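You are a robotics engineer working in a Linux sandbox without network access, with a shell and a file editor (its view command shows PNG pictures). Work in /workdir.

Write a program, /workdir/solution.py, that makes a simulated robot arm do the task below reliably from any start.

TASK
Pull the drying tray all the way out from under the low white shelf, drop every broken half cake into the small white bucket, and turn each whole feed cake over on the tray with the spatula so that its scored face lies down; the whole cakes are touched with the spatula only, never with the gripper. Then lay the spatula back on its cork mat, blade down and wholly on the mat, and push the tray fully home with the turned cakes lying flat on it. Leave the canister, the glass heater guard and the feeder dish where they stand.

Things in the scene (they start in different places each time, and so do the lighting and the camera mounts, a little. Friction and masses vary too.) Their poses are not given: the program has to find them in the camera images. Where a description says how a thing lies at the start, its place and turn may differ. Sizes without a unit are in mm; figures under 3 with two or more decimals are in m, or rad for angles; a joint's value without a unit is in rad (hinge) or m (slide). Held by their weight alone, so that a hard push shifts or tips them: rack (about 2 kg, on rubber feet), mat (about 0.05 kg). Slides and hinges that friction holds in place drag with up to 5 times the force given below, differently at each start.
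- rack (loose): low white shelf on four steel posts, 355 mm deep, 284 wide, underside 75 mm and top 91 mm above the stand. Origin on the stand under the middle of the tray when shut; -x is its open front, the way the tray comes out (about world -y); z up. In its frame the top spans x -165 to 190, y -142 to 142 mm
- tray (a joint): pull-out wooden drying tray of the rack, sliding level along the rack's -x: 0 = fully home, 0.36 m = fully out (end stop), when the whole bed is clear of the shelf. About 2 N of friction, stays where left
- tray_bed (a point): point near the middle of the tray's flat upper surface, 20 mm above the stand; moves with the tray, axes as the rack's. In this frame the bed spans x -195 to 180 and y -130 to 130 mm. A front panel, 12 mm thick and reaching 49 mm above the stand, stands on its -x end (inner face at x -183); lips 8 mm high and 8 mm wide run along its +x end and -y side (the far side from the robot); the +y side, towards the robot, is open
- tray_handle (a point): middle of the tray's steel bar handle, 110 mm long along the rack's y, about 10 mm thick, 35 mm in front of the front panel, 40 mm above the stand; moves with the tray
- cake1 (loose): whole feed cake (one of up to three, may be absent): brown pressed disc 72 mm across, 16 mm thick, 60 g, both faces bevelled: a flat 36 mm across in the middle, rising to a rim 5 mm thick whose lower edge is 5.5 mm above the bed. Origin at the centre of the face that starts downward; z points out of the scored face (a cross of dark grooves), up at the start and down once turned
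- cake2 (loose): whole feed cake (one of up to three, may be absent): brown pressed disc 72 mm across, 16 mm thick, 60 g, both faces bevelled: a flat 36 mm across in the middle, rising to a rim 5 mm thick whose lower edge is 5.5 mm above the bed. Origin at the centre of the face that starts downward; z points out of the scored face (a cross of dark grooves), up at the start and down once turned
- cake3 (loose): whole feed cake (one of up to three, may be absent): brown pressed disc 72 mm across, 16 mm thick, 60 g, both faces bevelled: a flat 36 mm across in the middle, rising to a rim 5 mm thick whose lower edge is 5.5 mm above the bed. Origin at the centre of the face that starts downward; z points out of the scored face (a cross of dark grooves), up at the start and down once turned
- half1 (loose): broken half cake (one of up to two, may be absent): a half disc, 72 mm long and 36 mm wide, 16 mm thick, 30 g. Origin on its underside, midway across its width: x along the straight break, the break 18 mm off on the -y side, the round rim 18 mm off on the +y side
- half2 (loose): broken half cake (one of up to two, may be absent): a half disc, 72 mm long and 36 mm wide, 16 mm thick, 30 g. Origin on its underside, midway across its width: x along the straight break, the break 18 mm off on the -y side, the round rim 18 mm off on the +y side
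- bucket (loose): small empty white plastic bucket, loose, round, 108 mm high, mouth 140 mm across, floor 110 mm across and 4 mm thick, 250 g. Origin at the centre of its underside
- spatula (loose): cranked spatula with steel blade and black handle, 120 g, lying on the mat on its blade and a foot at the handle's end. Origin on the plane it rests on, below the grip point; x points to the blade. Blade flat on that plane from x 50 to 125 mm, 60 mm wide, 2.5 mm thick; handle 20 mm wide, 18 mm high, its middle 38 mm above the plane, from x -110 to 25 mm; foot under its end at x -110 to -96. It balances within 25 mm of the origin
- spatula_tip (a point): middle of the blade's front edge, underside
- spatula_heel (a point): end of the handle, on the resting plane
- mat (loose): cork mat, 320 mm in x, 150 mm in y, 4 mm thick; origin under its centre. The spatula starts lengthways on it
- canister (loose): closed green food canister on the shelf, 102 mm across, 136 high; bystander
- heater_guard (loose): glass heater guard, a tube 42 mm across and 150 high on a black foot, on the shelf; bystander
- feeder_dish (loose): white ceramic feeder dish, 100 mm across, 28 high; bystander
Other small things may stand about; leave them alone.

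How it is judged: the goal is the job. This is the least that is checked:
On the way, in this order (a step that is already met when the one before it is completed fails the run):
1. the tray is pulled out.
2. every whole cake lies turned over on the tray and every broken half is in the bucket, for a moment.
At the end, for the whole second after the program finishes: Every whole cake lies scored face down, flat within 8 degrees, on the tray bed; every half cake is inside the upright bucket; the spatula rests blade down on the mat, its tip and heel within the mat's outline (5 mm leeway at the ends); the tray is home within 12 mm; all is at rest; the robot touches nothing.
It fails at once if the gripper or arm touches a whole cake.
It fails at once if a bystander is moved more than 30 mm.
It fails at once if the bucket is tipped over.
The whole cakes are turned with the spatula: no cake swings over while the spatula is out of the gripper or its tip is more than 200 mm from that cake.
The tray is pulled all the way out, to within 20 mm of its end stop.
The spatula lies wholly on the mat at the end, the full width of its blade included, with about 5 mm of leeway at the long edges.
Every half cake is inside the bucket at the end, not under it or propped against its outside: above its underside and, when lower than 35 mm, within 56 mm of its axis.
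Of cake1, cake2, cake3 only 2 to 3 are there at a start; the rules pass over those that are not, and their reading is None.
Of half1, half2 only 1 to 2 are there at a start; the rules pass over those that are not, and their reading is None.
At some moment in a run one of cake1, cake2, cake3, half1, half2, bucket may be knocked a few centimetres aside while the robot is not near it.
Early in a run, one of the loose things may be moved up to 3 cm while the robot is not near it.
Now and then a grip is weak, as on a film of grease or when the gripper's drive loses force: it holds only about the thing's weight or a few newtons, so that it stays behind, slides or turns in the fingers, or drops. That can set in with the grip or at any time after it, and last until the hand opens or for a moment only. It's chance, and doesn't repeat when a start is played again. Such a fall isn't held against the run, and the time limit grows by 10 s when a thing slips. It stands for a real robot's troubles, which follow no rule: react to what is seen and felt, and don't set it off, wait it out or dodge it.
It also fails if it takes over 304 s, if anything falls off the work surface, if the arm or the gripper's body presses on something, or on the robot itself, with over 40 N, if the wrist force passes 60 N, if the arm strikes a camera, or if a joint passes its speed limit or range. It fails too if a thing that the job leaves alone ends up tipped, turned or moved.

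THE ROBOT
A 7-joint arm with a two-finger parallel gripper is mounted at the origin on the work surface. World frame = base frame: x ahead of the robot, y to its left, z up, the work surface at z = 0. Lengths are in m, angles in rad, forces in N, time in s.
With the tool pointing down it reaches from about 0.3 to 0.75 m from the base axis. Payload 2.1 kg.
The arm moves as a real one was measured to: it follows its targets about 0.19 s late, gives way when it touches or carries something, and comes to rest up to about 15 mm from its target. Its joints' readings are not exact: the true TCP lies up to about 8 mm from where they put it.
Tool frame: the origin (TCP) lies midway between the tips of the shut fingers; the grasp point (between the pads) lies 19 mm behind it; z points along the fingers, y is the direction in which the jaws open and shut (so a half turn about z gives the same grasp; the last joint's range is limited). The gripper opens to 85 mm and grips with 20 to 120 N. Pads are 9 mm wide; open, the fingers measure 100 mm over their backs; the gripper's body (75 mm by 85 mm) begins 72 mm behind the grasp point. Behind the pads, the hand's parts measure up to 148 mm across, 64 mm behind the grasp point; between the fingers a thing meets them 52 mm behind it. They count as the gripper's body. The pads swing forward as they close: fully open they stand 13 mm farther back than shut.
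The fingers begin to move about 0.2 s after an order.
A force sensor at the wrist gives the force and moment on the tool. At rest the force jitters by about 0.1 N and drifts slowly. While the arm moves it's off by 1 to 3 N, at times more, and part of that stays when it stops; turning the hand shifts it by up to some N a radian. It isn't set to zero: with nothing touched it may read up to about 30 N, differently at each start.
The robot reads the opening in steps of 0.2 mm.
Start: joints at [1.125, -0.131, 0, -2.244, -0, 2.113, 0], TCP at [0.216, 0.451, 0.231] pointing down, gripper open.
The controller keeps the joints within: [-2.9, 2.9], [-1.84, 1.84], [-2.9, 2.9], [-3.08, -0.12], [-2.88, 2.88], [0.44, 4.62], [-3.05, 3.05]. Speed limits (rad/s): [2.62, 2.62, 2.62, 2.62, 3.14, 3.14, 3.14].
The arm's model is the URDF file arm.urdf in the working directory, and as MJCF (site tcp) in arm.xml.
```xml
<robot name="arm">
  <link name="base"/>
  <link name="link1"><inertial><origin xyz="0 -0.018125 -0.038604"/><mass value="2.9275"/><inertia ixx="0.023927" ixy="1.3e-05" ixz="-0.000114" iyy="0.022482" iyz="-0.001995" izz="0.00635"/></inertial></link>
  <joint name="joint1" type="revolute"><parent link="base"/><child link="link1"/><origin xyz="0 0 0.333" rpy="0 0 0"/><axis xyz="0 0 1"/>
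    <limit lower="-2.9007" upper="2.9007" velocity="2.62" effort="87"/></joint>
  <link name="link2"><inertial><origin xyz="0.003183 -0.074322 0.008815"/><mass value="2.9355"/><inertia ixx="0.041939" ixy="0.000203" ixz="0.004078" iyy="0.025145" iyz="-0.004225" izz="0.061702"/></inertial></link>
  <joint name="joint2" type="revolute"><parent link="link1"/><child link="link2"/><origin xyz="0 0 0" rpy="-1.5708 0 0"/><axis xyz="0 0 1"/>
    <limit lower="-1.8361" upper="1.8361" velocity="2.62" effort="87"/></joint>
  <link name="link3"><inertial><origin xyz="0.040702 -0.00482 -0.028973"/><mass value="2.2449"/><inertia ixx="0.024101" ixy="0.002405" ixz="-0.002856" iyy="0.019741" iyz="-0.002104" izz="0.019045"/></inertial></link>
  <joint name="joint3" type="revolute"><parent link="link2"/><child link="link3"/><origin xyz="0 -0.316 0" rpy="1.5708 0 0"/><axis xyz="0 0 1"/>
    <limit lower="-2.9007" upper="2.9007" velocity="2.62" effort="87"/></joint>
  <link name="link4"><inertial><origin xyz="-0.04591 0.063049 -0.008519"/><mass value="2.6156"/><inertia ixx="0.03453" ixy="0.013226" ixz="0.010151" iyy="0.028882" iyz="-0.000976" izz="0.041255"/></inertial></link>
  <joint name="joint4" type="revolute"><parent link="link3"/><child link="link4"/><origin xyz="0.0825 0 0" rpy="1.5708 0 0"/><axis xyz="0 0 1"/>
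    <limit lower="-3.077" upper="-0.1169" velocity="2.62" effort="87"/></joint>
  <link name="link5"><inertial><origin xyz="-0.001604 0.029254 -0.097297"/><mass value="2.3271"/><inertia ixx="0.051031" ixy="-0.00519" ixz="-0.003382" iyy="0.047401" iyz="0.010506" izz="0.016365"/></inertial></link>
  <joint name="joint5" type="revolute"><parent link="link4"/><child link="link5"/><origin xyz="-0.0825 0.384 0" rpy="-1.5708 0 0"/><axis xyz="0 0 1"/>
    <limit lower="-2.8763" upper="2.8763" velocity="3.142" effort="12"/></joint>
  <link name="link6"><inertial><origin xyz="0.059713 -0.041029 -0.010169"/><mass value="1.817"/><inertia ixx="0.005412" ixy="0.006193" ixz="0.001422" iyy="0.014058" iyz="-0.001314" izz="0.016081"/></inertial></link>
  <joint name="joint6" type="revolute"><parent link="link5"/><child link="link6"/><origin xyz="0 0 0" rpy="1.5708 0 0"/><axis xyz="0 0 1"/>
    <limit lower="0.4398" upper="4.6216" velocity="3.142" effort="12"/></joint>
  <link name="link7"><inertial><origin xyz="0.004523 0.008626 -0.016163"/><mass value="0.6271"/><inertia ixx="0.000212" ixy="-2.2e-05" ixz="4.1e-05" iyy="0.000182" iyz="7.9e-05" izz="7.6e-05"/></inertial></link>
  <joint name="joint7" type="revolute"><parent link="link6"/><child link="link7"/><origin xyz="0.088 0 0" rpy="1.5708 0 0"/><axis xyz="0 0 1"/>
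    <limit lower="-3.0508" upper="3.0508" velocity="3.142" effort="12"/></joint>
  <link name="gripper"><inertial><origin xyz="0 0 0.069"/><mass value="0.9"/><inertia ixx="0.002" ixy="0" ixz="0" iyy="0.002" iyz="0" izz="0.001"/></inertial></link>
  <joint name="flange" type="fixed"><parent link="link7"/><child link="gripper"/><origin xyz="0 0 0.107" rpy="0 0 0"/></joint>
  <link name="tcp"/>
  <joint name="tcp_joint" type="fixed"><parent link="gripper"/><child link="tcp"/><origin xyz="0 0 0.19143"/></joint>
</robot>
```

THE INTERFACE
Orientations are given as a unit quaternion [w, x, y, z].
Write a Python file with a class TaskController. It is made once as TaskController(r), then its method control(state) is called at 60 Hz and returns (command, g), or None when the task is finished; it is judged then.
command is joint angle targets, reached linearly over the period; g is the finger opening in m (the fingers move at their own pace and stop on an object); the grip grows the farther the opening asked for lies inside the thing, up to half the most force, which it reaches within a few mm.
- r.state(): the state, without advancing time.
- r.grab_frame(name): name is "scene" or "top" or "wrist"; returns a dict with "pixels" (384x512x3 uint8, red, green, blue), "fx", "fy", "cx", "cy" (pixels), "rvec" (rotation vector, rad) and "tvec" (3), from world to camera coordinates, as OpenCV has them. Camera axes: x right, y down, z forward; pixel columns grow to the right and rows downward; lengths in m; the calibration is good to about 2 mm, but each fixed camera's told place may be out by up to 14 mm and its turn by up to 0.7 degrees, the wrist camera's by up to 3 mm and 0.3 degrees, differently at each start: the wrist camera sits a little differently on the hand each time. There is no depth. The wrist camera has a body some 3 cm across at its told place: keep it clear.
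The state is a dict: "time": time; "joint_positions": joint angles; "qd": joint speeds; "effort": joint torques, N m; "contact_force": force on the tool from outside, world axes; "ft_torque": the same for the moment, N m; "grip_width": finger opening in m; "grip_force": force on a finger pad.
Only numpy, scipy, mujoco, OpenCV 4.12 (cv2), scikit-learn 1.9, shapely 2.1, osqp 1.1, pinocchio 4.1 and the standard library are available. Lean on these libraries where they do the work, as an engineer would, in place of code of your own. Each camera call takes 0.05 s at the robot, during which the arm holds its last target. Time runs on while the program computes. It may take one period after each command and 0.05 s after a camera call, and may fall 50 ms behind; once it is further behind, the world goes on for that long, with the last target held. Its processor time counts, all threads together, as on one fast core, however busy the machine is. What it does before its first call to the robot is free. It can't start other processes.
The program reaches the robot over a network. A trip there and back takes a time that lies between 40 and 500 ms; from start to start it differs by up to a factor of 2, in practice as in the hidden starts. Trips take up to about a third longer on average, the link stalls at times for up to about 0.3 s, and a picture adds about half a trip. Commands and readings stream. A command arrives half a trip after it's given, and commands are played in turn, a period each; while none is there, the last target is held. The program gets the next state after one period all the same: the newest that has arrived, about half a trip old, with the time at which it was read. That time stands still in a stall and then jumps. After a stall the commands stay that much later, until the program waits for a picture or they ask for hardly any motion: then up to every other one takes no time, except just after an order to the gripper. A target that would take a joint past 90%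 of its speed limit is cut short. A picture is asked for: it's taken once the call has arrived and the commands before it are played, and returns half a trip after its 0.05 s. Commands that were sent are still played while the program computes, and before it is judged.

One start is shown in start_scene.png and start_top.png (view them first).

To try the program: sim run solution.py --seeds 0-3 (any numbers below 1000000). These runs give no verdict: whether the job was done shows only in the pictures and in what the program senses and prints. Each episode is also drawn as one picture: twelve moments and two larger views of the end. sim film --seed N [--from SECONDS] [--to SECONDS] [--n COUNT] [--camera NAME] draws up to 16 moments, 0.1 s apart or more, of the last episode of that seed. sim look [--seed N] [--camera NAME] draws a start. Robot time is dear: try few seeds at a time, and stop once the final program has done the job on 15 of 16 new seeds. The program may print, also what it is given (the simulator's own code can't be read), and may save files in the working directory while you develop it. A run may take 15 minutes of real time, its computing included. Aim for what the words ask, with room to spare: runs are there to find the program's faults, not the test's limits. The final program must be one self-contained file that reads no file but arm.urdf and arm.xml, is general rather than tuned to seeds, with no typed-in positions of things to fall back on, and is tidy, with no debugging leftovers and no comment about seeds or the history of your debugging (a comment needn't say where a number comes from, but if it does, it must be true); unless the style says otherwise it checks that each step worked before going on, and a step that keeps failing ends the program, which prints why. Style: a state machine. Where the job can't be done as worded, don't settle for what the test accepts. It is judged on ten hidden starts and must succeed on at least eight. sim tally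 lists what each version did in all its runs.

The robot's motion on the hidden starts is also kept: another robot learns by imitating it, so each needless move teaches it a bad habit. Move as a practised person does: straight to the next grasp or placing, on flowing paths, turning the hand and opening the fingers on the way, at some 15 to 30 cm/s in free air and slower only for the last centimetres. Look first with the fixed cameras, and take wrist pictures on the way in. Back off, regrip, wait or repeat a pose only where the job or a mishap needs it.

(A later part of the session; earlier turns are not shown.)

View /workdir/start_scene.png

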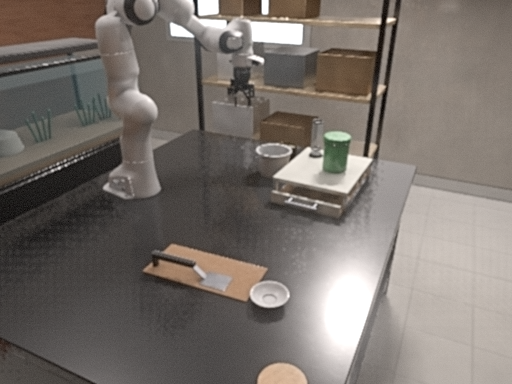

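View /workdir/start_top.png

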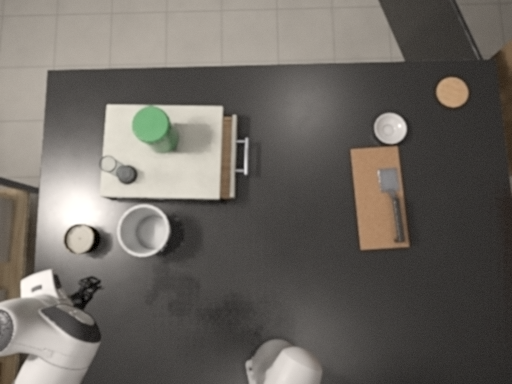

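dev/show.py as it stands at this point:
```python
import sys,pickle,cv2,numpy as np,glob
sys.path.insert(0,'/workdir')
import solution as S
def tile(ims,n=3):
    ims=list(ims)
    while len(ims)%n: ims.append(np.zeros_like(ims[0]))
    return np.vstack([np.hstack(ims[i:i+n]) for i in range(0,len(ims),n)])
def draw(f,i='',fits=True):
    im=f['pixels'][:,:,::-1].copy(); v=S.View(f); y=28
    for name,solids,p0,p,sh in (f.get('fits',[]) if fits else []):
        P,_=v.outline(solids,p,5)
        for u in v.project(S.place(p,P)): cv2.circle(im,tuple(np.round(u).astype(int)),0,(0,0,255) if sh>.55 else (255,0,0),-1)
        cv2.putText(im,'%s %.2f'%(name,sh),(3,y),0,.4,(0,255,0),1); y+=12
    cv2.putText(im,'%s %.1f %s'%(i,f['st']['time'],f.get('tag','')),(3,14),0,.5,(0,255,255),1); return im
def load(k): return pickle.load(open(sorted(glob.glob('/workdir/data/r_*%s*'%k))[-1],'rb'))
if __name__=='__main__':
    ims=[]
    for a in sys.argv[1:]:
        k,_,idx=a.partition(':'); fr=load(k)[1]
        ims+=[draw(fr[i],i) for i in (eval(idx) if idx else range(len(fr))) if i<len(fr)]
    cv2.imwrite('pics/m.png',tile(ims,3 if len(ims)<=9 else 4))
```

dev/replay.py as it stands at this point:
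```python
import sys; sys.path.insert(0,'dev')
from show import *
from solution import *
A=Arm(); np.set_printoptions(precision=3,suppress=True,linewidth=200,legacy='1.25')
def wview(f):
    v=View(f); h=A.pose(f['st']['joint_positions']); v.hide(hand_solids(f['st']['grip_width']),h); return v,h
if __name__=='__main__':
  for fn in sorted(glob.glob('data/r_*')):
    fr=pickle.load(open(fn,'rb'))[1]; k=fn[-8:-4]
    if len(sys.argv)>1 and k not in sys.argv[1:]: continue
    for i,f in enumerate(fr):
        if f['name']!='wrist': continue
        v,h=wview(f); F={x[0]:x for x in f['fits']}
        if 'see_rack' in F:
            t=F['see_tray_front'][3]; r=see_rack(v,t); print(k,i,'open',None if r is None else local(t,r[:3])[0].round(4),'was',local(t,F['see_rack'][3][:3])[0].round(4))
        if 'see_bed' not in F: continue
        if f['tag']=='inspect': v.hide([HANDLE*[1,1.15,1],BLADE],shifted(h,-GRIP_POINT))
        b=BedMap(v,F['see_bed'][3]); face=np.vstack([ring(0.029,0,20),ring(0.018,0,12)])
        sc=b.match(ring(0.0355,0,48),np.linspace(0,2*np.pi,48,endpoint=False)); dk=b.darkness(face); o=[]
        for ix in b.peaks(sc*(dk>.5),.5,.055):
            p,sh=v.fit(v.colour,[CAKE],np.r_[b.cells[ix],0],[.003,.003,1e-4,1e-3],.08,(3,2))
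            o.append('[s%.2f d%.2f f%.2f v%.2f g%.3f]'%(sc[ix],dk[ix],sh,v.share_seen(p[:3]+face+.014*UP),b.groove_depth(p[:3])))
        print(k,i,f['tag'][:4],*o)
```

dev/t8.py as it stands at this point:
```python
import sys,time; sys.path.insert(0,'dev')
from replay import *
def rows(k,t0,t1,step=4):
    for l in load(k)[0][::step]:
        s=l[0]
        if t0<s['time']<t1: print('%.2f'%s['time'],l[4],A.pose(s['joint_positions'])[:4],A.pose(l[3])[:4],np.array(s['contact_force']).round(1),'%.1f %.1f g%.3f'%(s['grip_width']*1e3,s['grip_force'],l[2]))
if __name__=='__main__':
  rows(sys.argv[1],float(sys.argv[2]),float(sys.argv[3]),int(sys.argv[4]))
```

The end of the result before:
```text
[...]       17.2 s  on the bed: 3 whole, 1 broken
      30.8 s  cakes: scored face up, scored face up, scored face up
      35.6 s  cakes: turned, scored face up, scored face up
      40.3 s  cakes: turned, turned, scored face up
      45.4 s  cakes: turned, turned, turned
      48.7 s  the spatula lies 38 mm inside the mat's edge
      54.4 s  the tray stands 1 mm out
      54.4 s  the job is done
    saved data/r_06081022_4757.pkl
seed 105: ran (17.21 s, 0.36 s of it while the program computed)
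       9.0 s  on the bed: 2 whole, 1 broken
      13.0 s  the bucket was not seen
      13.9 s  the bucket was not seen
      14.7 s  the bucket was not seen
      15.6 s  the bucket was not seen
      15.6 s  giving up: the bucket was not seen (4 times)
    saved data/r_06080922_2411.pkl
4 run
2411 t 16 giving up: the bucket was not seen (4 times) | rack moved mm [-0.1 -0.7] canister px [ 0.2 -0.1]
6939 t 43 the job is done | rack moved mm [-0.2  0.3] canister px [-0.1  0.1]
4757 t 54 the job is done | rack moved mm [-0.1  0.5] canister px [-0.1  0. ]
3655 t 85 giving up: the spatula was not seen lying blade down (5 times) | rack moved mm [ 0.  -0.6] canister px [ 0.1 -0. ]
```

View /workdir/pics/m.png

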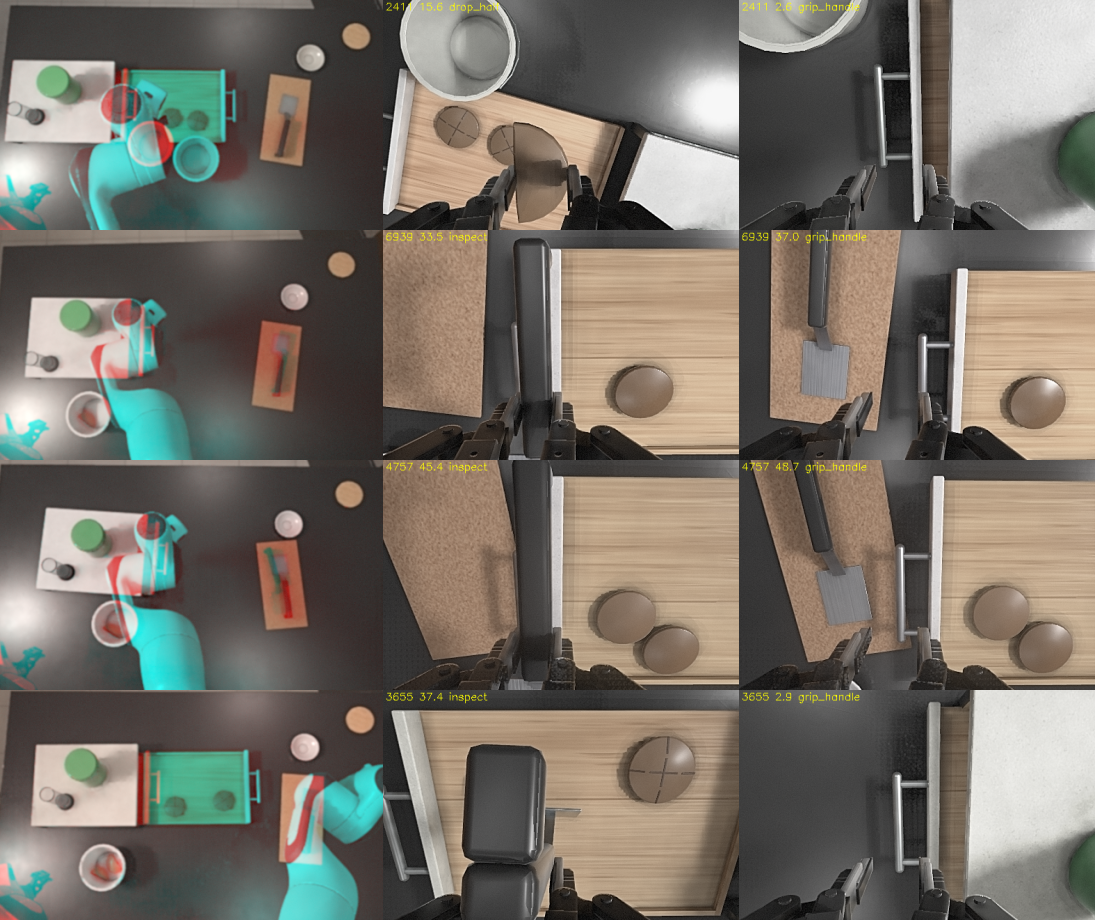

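```bash
cd /workdir && python dev/show.py "3655:range(10,26)"; cp pics/m.png pics/m1.png; python dev/show.py "2411:range(0,6)"; python - <<'E'
import sys; sys.path.insert(0,'dev')
from replay import *
log,fr,lines=load('3655'); print([(round(t,1),l) for t,l in lines if t>32])
log,fr,lines=load('2411'); m=fr[2]['mem']; print(m); print(local(m['rack'],m['bucket'][:3]))
f=fr[1]; v,h=wview(f); print('camera in hand',local(h,v.eye))
for fn in sorted(glob.glob('data/r_*')):
    fr=pickle.load(open(fn,'rb'))[1]
    m=fr[2]['mem']
    if 'rack' in m: print(fn[-8:-4],m['rack'],local(m['rack'],m['bucket'][:3]))
E
python dev/t8.py 2411 4 8 10; python dev/t8.py 3655 32.4 39.2 8; sim film --seed 105 --from 3 --to 8 --n 8
```

View /workdir/pics/m1.png

View /workdir/pics/m.png

```text
[(32.4, 'cakes: scored face up, scored face up'), (32.4, 'flip'), (36.1, 'inspect'), (37.4, 'the spatula is not firm in the fingers'), (37.4, 'lay_spatula'), (38.8, 'the grip was lost'), (38.8, 'lost_spatula'), (39.0, 'seek_spatula'), (40.4, 'retrieve_spatula'), (44.3, 'lay_spatula'), (46.5, 'pick_spatula'), (47.6, 'the spatula was not seen lying blade down'), (47.6, 'seek_spatula'), (48.9, 'retrieve_spatula'), (52.4, 'lay_spatula'), (54.2, 'pick_spatula'), (55.4, 'the spatula was not seen lying blade down'), (55.4, 'seek_spatula'), (56.8, 'retrieve_spatula'), (60.4, 'lay_spatula'), (62.1, 'pick_spatula'), (63.2, 'the spatula was not seen lying blade down'), (63.2, 'seek_spatula'), (64.8, 'retrieve_spatula'), (68.3, 'the grip was lost'), (68.3, 'lost_spatula'), (68.5, 'seek_spatula'), (70.3, 'retrieve_spatula'), (74.1, 'lay_spatula'), (75.8, 'pick_spatula'), (76.9, 'the spatula was not seen lying blade down'), (76.9, 'seek_spatula'), (78.6, 'retrieve_spatula'), (82.5, 'lay_spatula'), (84.2, 'pick_spatula'), (85.3, 'the spatula was not seen lying blade down'), (85.3, 'giving up: the spatula was not seen lying blade down (5 times)')]
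{'opening': 0.032, 'last_held': array([ 0.541, -0.111,  0.036,  0.009,  0.01 ,  0.007]), 'last_firm': 6.5917, 'rack': array([0.552, 0.47 , 0.003, 1.584]), 'tray': array([0.552, 0.461, 0.003, 1.584]), 'mat': array([ 0.505, -0.312,  0.003, -0.16 ]), 'spatula': array([ 0.468, -0.301,  0.007, -0.264]), 'bucket': array([0.406, 0.164, 0.003, 0.   ]), 'half_hint': 0.0, 'bucket_fill': 0.0, 'press': 0.007, 'lowest_tip': inf}
[-0.304  0.15  -0.   ]
camera in hand [-0.073  0.015  0.173]
5542 [0.616 0.359 0.007 1.56 ] [-0.004  0.301 -0.   ]
5564 [0.568 0.415 0.005 1.622] [-0.066  0.273 -0.   ]
6147 [0.543 0.31  0.005 1.622] [ 0.004  0.245 -0.   ]
3283 [0.574 0.342 0.006 1.539] [-0.001  0.263 -0.   ]
5542 [0.616 0.354 0.008 1.56 ] [-0.004  0.301 -0.   ]
3283 [0.574 0.342 0.006 1.538] [-0.001  0.263 -0.   ]
8219 [0.634 0.28  0.006 1.523] [ 0.015  0.246 -0.   ]
6950 [0.509 0.248 0.003 1.504] [ 0.069  0.242 -0.   ]
4825 [0.526 0.35  0.007 1.527] [-0.038  0.257 -0.   ]
6905 [0.602 0.336 0.006 1.635] [ 0.016  0.299 -0.   ]
7061 [0.616 0.362 0.006 1.539] [-0.105  0.257 -0.   ]
6905 [0.602 0.336 0.006 1.636] [ 0.016  0.299 -0.   ]
6935 [0.568 0.302 0.007 1.504] [-0.012  0.267 -0.   ]
4825 [0.526 0.35  0.007 1.527] [-0.038  0.257 -0.   ]
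6935 [0.568 0.302 0.007 1.504] [-0.012  0.267 -0.   ]
5934 [0.608 0.281 0.007 1.556] [ 0.09   0.257 -0.   ]
6235 [0.636 0.318 0.009 1.509] [-0.064  0.301  0.   ]
5590 [0.565 0.275 0.002 1.554] [ 0.093  0.244 -0.   ]
6939 [0.553 0.384 0.002 1.547] [-0.039  0.266 -0.   ]
3655 [0.564 0.387 0.004 1.597] [-0.055  0.279  0.   ]
2411 [0.552 0.47  0.003 1.584] [-0.304  0.15  -0.   ]
6939 [0.553 0.384 0.003 1.547] [-0.039  0.266 -0.   ]
4757 [0.59  0.334 0.004 1.522] [-0.084  0.238  0.   ]
3655 [0.564 0.387 0.004 1.597] [-0.055  0.279  0.   ]
4.04 grip_handle [0.543 0.229 0.036 0.012] [0.543 0.231 0.035 0.013] [5.7 2.7 7.8] 31.9 0.0 g0.000
4.21 pull_tray [0.543 0.229 0.036 0.012] [0.543 0.231 0.035 0.013] [5.7 2.6 7.8] 21.1 0.0 g0.000
4.40 pull_tray [0.543 0.23  0.036 0.014] [0.543 0.222 0.035 0.013] [5.1 2.8 9.2] 6.6 58.9 g0.000
4.58 pull_tray [0.543 0.23  0.036 0.013] [0.543 0.196 0.035 0.013] [5.1 6.2 8.4] 6.6 58.9 g0.000
4.72 pull_tray [0.543 0.226 0.036 0.014] [0.544 0.167 0.035 0.013] [5.7 9.2 8.4] 6.6 58.9 g0.000
4.89 pull_tray [0.543 0.204 0.036 0.015] [0.544 0.137 0.035 0.013] [4.2 8.7 8.5] 6.6 58.9 g0.000
5.07 pull_tray [0.543 0.173 0.036 0.015] [0.544 0.107 0.035 0.013] [ 3.9 10.2  9.1] 6.6 59.0 g0.000
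5.22 pull_tray [0.543 0.143 0.036 0.015] [0.545 0.077 0.035 0.013] [ 4.8 10.9  8.9] 6.6 59.0 g0.000
5.41 pull_tray [0.542 0.107 0.036 0.014] [0.545 0.047 0.035 0.013] [3.2 9.8 8.4] 6.6 59.0 g0.000
5.57 pull_tray [0.542 0.075 0.036 0.013] [0.546 0.017 0.035 0.013] [4.7 9.1 9.4] 6.6 59.0 g0.000
5.72 pull_tray [0.542 0.046 0.036 0.011] [ 0.546 -0.013  0.035  0.013] [4.4 9.5 8.4] 6.6 59.0 g0.000
5.91 pull_tray [0.542 0.01  0.036 0.01 ] [ 0.546 -0.043  0.035  0.013] [3.7 8.9 9.6] 6.6 59.1 g0.000
6.07 pull_tray [ 0.542 -0.018  0.036  0.009] [ 0.547 -0.073  0.035  0.013] [4.  8.9 8.7] 6.6 58.9 g0.000
6.22 pull_tray [ 0.542 -0.047  0.036  0.009] [ 0.547 -0.102  0.035  0.013] [3.8 8.2 8.5] 6.6 59.0 g0.000
6.40 pull_tray [ 0.542 -0.078  0.036  0.009] [ 0.548 -0.122  0.035  0.013] [3.2 8.4 8.7] 6.6 59.0 g0.000
6.57 pull_tray [ 0.541 -0.107  0.036  0.009] [ 0.548 -0.125  0.035  0.013] [2.8 7.  8.9] 6.6 59.0 g0.000
6.74 pull_tray [ 0.542 -0.123  0.035  0.012] [ 0.548 -0.125  0.035  0.013] [3.6 8.2 8.6] 6.6 59.1 g0.032
6.90 pull_tray [ 0.541 -0.123  0.035  0.014] [ 0.548 -0.125  0.035  0.013] [4.3 8.8 8.3] 6.6 59.1 g0.032
7.38 pull_tray [ 0.543 -0.124  0.035  0.014] [ 0.548 -0.125  0.037  0.013] [5.6 2.3 7.9] 31.9 0.0 g0.032
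7.53 survey [ 0.543 -0.124  0.035  0.014] [ 0.548 -0.125  0.052  0.013] [5.7 2.4 8. ] 31.9 0.0 g0.056
7.72 survey [ 0.545 -0.124  0.042  0.014] [ 0.55  -0.116  0.08   0.013] [5.6 2.4 5.9] 31.9 0.0 g0.056
7.88 survey [ 0.548 -0.123  0.066  0.015] [ 0.558 -0.084  0.104  0.013] [6.3 2.2 8. ] 36.7 0.0 g0.056
32.57 flip [0.535 0.076 0.154 0.033] [0.535 0.076 0.155 0.032] [ 13.4 -21.6  -6.8] 17.6 58.6 g0.000
32.69 flip [0.535 0.076 0.154 0.033] [0.525 0.077 0.153 0.032] [ 13.5 -21.7  -6.8] 17.6 58.6 g0.000
32.83 flip [0.534 0.076 0.154 0.034] [0.499 0.078 0.148 0.032] [ 14.4 -21.1  -6.3] 17.6 58.6 g0.000
32.97 flip [0.522 0.077 0.151 0.036] [0.466 0.08  0.142 0.031] [ 15.  -21.8  -7.5] 17.6 58.6 g0.000
33.10 flip [0.494 0.078 0.146 0.035] [0.432 0.082 0.135 0.03 ] [ 13.7 -22.   -6.4] 17.6 58.6 g0.000
33.24 flip [0.459 0.081 0.139 0.034] [0.399 0.084 0.129 0.03 ] [ 12.8 -21.7  -6.6] 17.6 58.6 g0.000
33.37 flip [0.427 0.082 0.133 0.033] [0.365 0.086 0.122 0.029] [ 13.7 -21.6  -7.4] 17.6 58.6 g0.000
33.50 flip [0.395 0.084 0.127 0.032] [0.332 0.088 0.116 0.028] [ 14.2 -21.5  -8.1] 17.6 58.6 g0.000
33.61 flip [0.371 0.085 0.122 0.031] [0.305 0.089 0.108 0.028] [ 13.7 -21.2  -6.3] 17.6 58.6 g0.000
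33.77 flip [0.333 0.087 0.115 0.03 ] [0.295 0.09  0.098 0.028] [ 14.1 -21.1  -6.6] 17.6 58.6 g0.000
33.90 flip [0.305 0.089 0.108 0.029] [0.297 0.09  0.087 0.028] [ 12.8 -22.2  -7.2] 17.6 58.6 g0.000
34.02 flip [0.294 0.089 0.1   0.029] [0.302 0.09  0.08  0.028] [ 11.8 -21.3  -6.5] 17.6 58.7 g0.000
34.16 flip [0.296 0.09  0.089 0.027] [0.307 0.09  0.076 0.028] [ 13.8 -21.9  -7.3] 17.6 49.3 g0.000
34.30 flip [0.3   0.09  0.081 0.028] [0.313 0.09  0.074 0.028] [ 12.6 -21.5  -7.4] 17.4 63.6 g0.000
34.41 flip [0.305 0.091 0.078 0.029] [0.321 0.091 0.071 0.028] [ 13.2 -21.5  -6.8] 17.4 63.6 g0.000
34.57 flip [0.312 0.091 0.074 0.029] [0.328 0.091 0.07  0.028] [ 13.1 -21.8  -7.3] 17.4 63.6 g0.000
34.71 flip [0.318 0.091 0.072 0.029] [0.334 0.091 0.069 0.028] [  6.4 -21.5  -2.6] 17.4 64.0 g0.000
34.82 flip [0.318 0.091 0.069 0.028] [0.34  0.091 0.069 0.028] [  6.5 -21.9  -3. ] 17.4 63.9 g0.000
34.95 flip [0.32  0.091 0.068 0.028] [0.345 0.091 0.073 0.028] [  7.2 -21.6  -4.8] 17.4 63.7 g0.000
35.09 flip [0.322 0.091 0.068 0.029] [0.347 0.091 0.082 0.028] [  5.6 -21.6  -3.9] 17.4 63.8 g0.000
35.23 flip [0.324 0.091 0.071 0.028] [0.35  0.091 0.093 0.028] [  6.5 -21.7  -6. ] 17.4 63.7 g0.000
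35.38 flip [0.326 0.091 0.078 0.028] [0.355 0.092 0.104 0.028] [  6.7 -22.   -5.9] 17.4 63.6 g0.000
35.50 flip [0.329 0.091 0.087 0.029] [0.362 0.092 0.113 0.028] [  8.2 -21.2  -8.4] 17.4 63.4 g0.000
35.63 flip [0.339 0.091 0.098 0.028] [0.371 0.092 0.121 0.028] [ 10.2 -21.8  -9.3] 17.4 63.1 g0.000
35.77 flip [0.348 0.091 0.107 0.026] [0.381 0.092 0.127 0.028] [ 10.7 -22.2  -9.5] 17.4 62.9 g0.000
35.90 flip [0.357 0.091 0.116 0.026] [0.392 0.093 0.131 0.028] [  9.6 -21.8  -9.1] 17.4 62.8 g0.000
36.04 flip [0.367 0.091 0.122 0.027] [0.406 0.093 0.134 0.028] [  8.6 -21.9  -8.4] 17.4 62.7 g0.000
36.15 inspect [0.375 0.092 0.126 0.027] [0.422 0.093 0.137 0.028] [  9.  -22.6  -6.5] 17.4 62.7 g0.000
36.30 inspect [0.389 0.092 0.132 0.026] [0.44  0.083 0.14  0.028] [  7.9 -22.5  -6.6] 17.4 62.3 g0.000
36.43 inspect [0.404 0.091 0.136 0.026] [0.462 0.06  0.143 0.028] [  8.4 -21.9  -6.8] 17.4 61.7 g0.000
36.57 inspect [0.422 0.086 0.139 0.027] [0.485 0.033 0.147 0.028] [  9.2 -17.3  -6.6] 17.4 61.7 g0.000
36.67 inspect [0.44  0.075 0.14  0.028] [0.509 0.005 0.151 0.028] [  9.  -18.1  -7.2] 17.4 61.5 g0.000
36.83 inspect [0.473 0.042 0.143 0.027] [ 0.528 -0.018  0.153  0.028] [ 11.8 -21.9  -6.9] 17.2 58.9 g0.000
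36.94 inspect [0.501 0.015 0.149 0.025] [ 0.536 -0.028  0.155  0.028] [ 14.3 -22.7  -6.6] 17.2 58.6 g0.000
37.10 lay_spatula [ 0.528 -0.018  0.155  0.026] [ 0.537 -0.028  0.155  0.028] [ 14.7 -24.1  -7.2] 17.2 58.8 g0.000
37.53 lay_spatula [ 0.537 -0.028  0.155  0.029] [ 0.536 -0.031  0.155  0.027] [ 13.5 -21.6  -6.8] 17.2 58.8 g0.000
37.72 lay_spatula [ 0.537 -0.028  0.155  0.029] [ 0.532 -0.048  0.156  0.023] [ 13.7 -21.5  -6.9] 17.2 58.8 g0.000
37.84 lay_spatula [ 0.537 -0.029  0.155  0.028] [ 0.525 -0.081  0.159  0.015] [ 13.7 -20.9  -6.6] 17.2 58.7 g0.000
37.98 lay_spatula [ 0.536 -0.037  0.156  0.025] [ 0.517 -0.117  0.161  0.006] [ 14.8 -19.   -6.4] 17.2 58.6 g0.000
38.08 lay_spatula [ 0.532 -0.056  0.158  0.02 ] [ 0.509 -0.153  0.164 -0.003] [ 14.3 -19.7  -6.8] 17.2 58.7 g0.000
38.26 lay_spatula [ 0.521 -0.105  0.16   0.006] [ 0.501 -0.189  0.166 -0.012] [ 14.1 -22.   -6.4] 17.2 58.8 g0.000
38.38 lay_spatula [ 0.513 -0.138  0.162 -0.007] [ 0.493 -0.226  0.169 -0.021] [ 14.4 -12.   -7.2] 17.2 62.7 g0.000
38.52 lay_spatula [ 0.508 -0.152  0.163 -0.011] [ 0.485 -0.262  0.172 -0.03 ] [16.9 -8.1 -7.2] 17.2 66.2 g0.000
38.64 lay_spatula [ 0.504 -0.17   0.164 -0.015] [ 0.477 -0.298  0.174 -0.039] [17.5 -7.5 -8.6] 17.2 70.0 g0.000
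38.77 lay_spatula [ 0.497 -0.207  0.166 -0.022] [ 0.469 -0.334  0.176 -0.048] [ 15.  -18.5  -6.9] 12.8 0.0 g0.000
38.88 lost_spatula [ 0.488 -0.256  0.172 -0.031] [ 0.463 -0.36   0.169 -0.055] [ 14.1 -21.6  -6. ] 0.0 0.0 g0.032
39.05 seek_spatula [ 0.472 -0.321  0.179 -0.048] [ 0.461 -0.368  0.158 -0.057] [ 13.1 -23.6  -5.5] 0.0 0.0 g0.044
39.19 seek_spatula [ 0.464 -0.354  0.176 -0.056] [ 0.463 -0.362  0.167 -0.056] [ 13.1 -23.9  -4.3] 0.0 0.0 g0.044
picture: /workdir/pics/part_2_105.png
```

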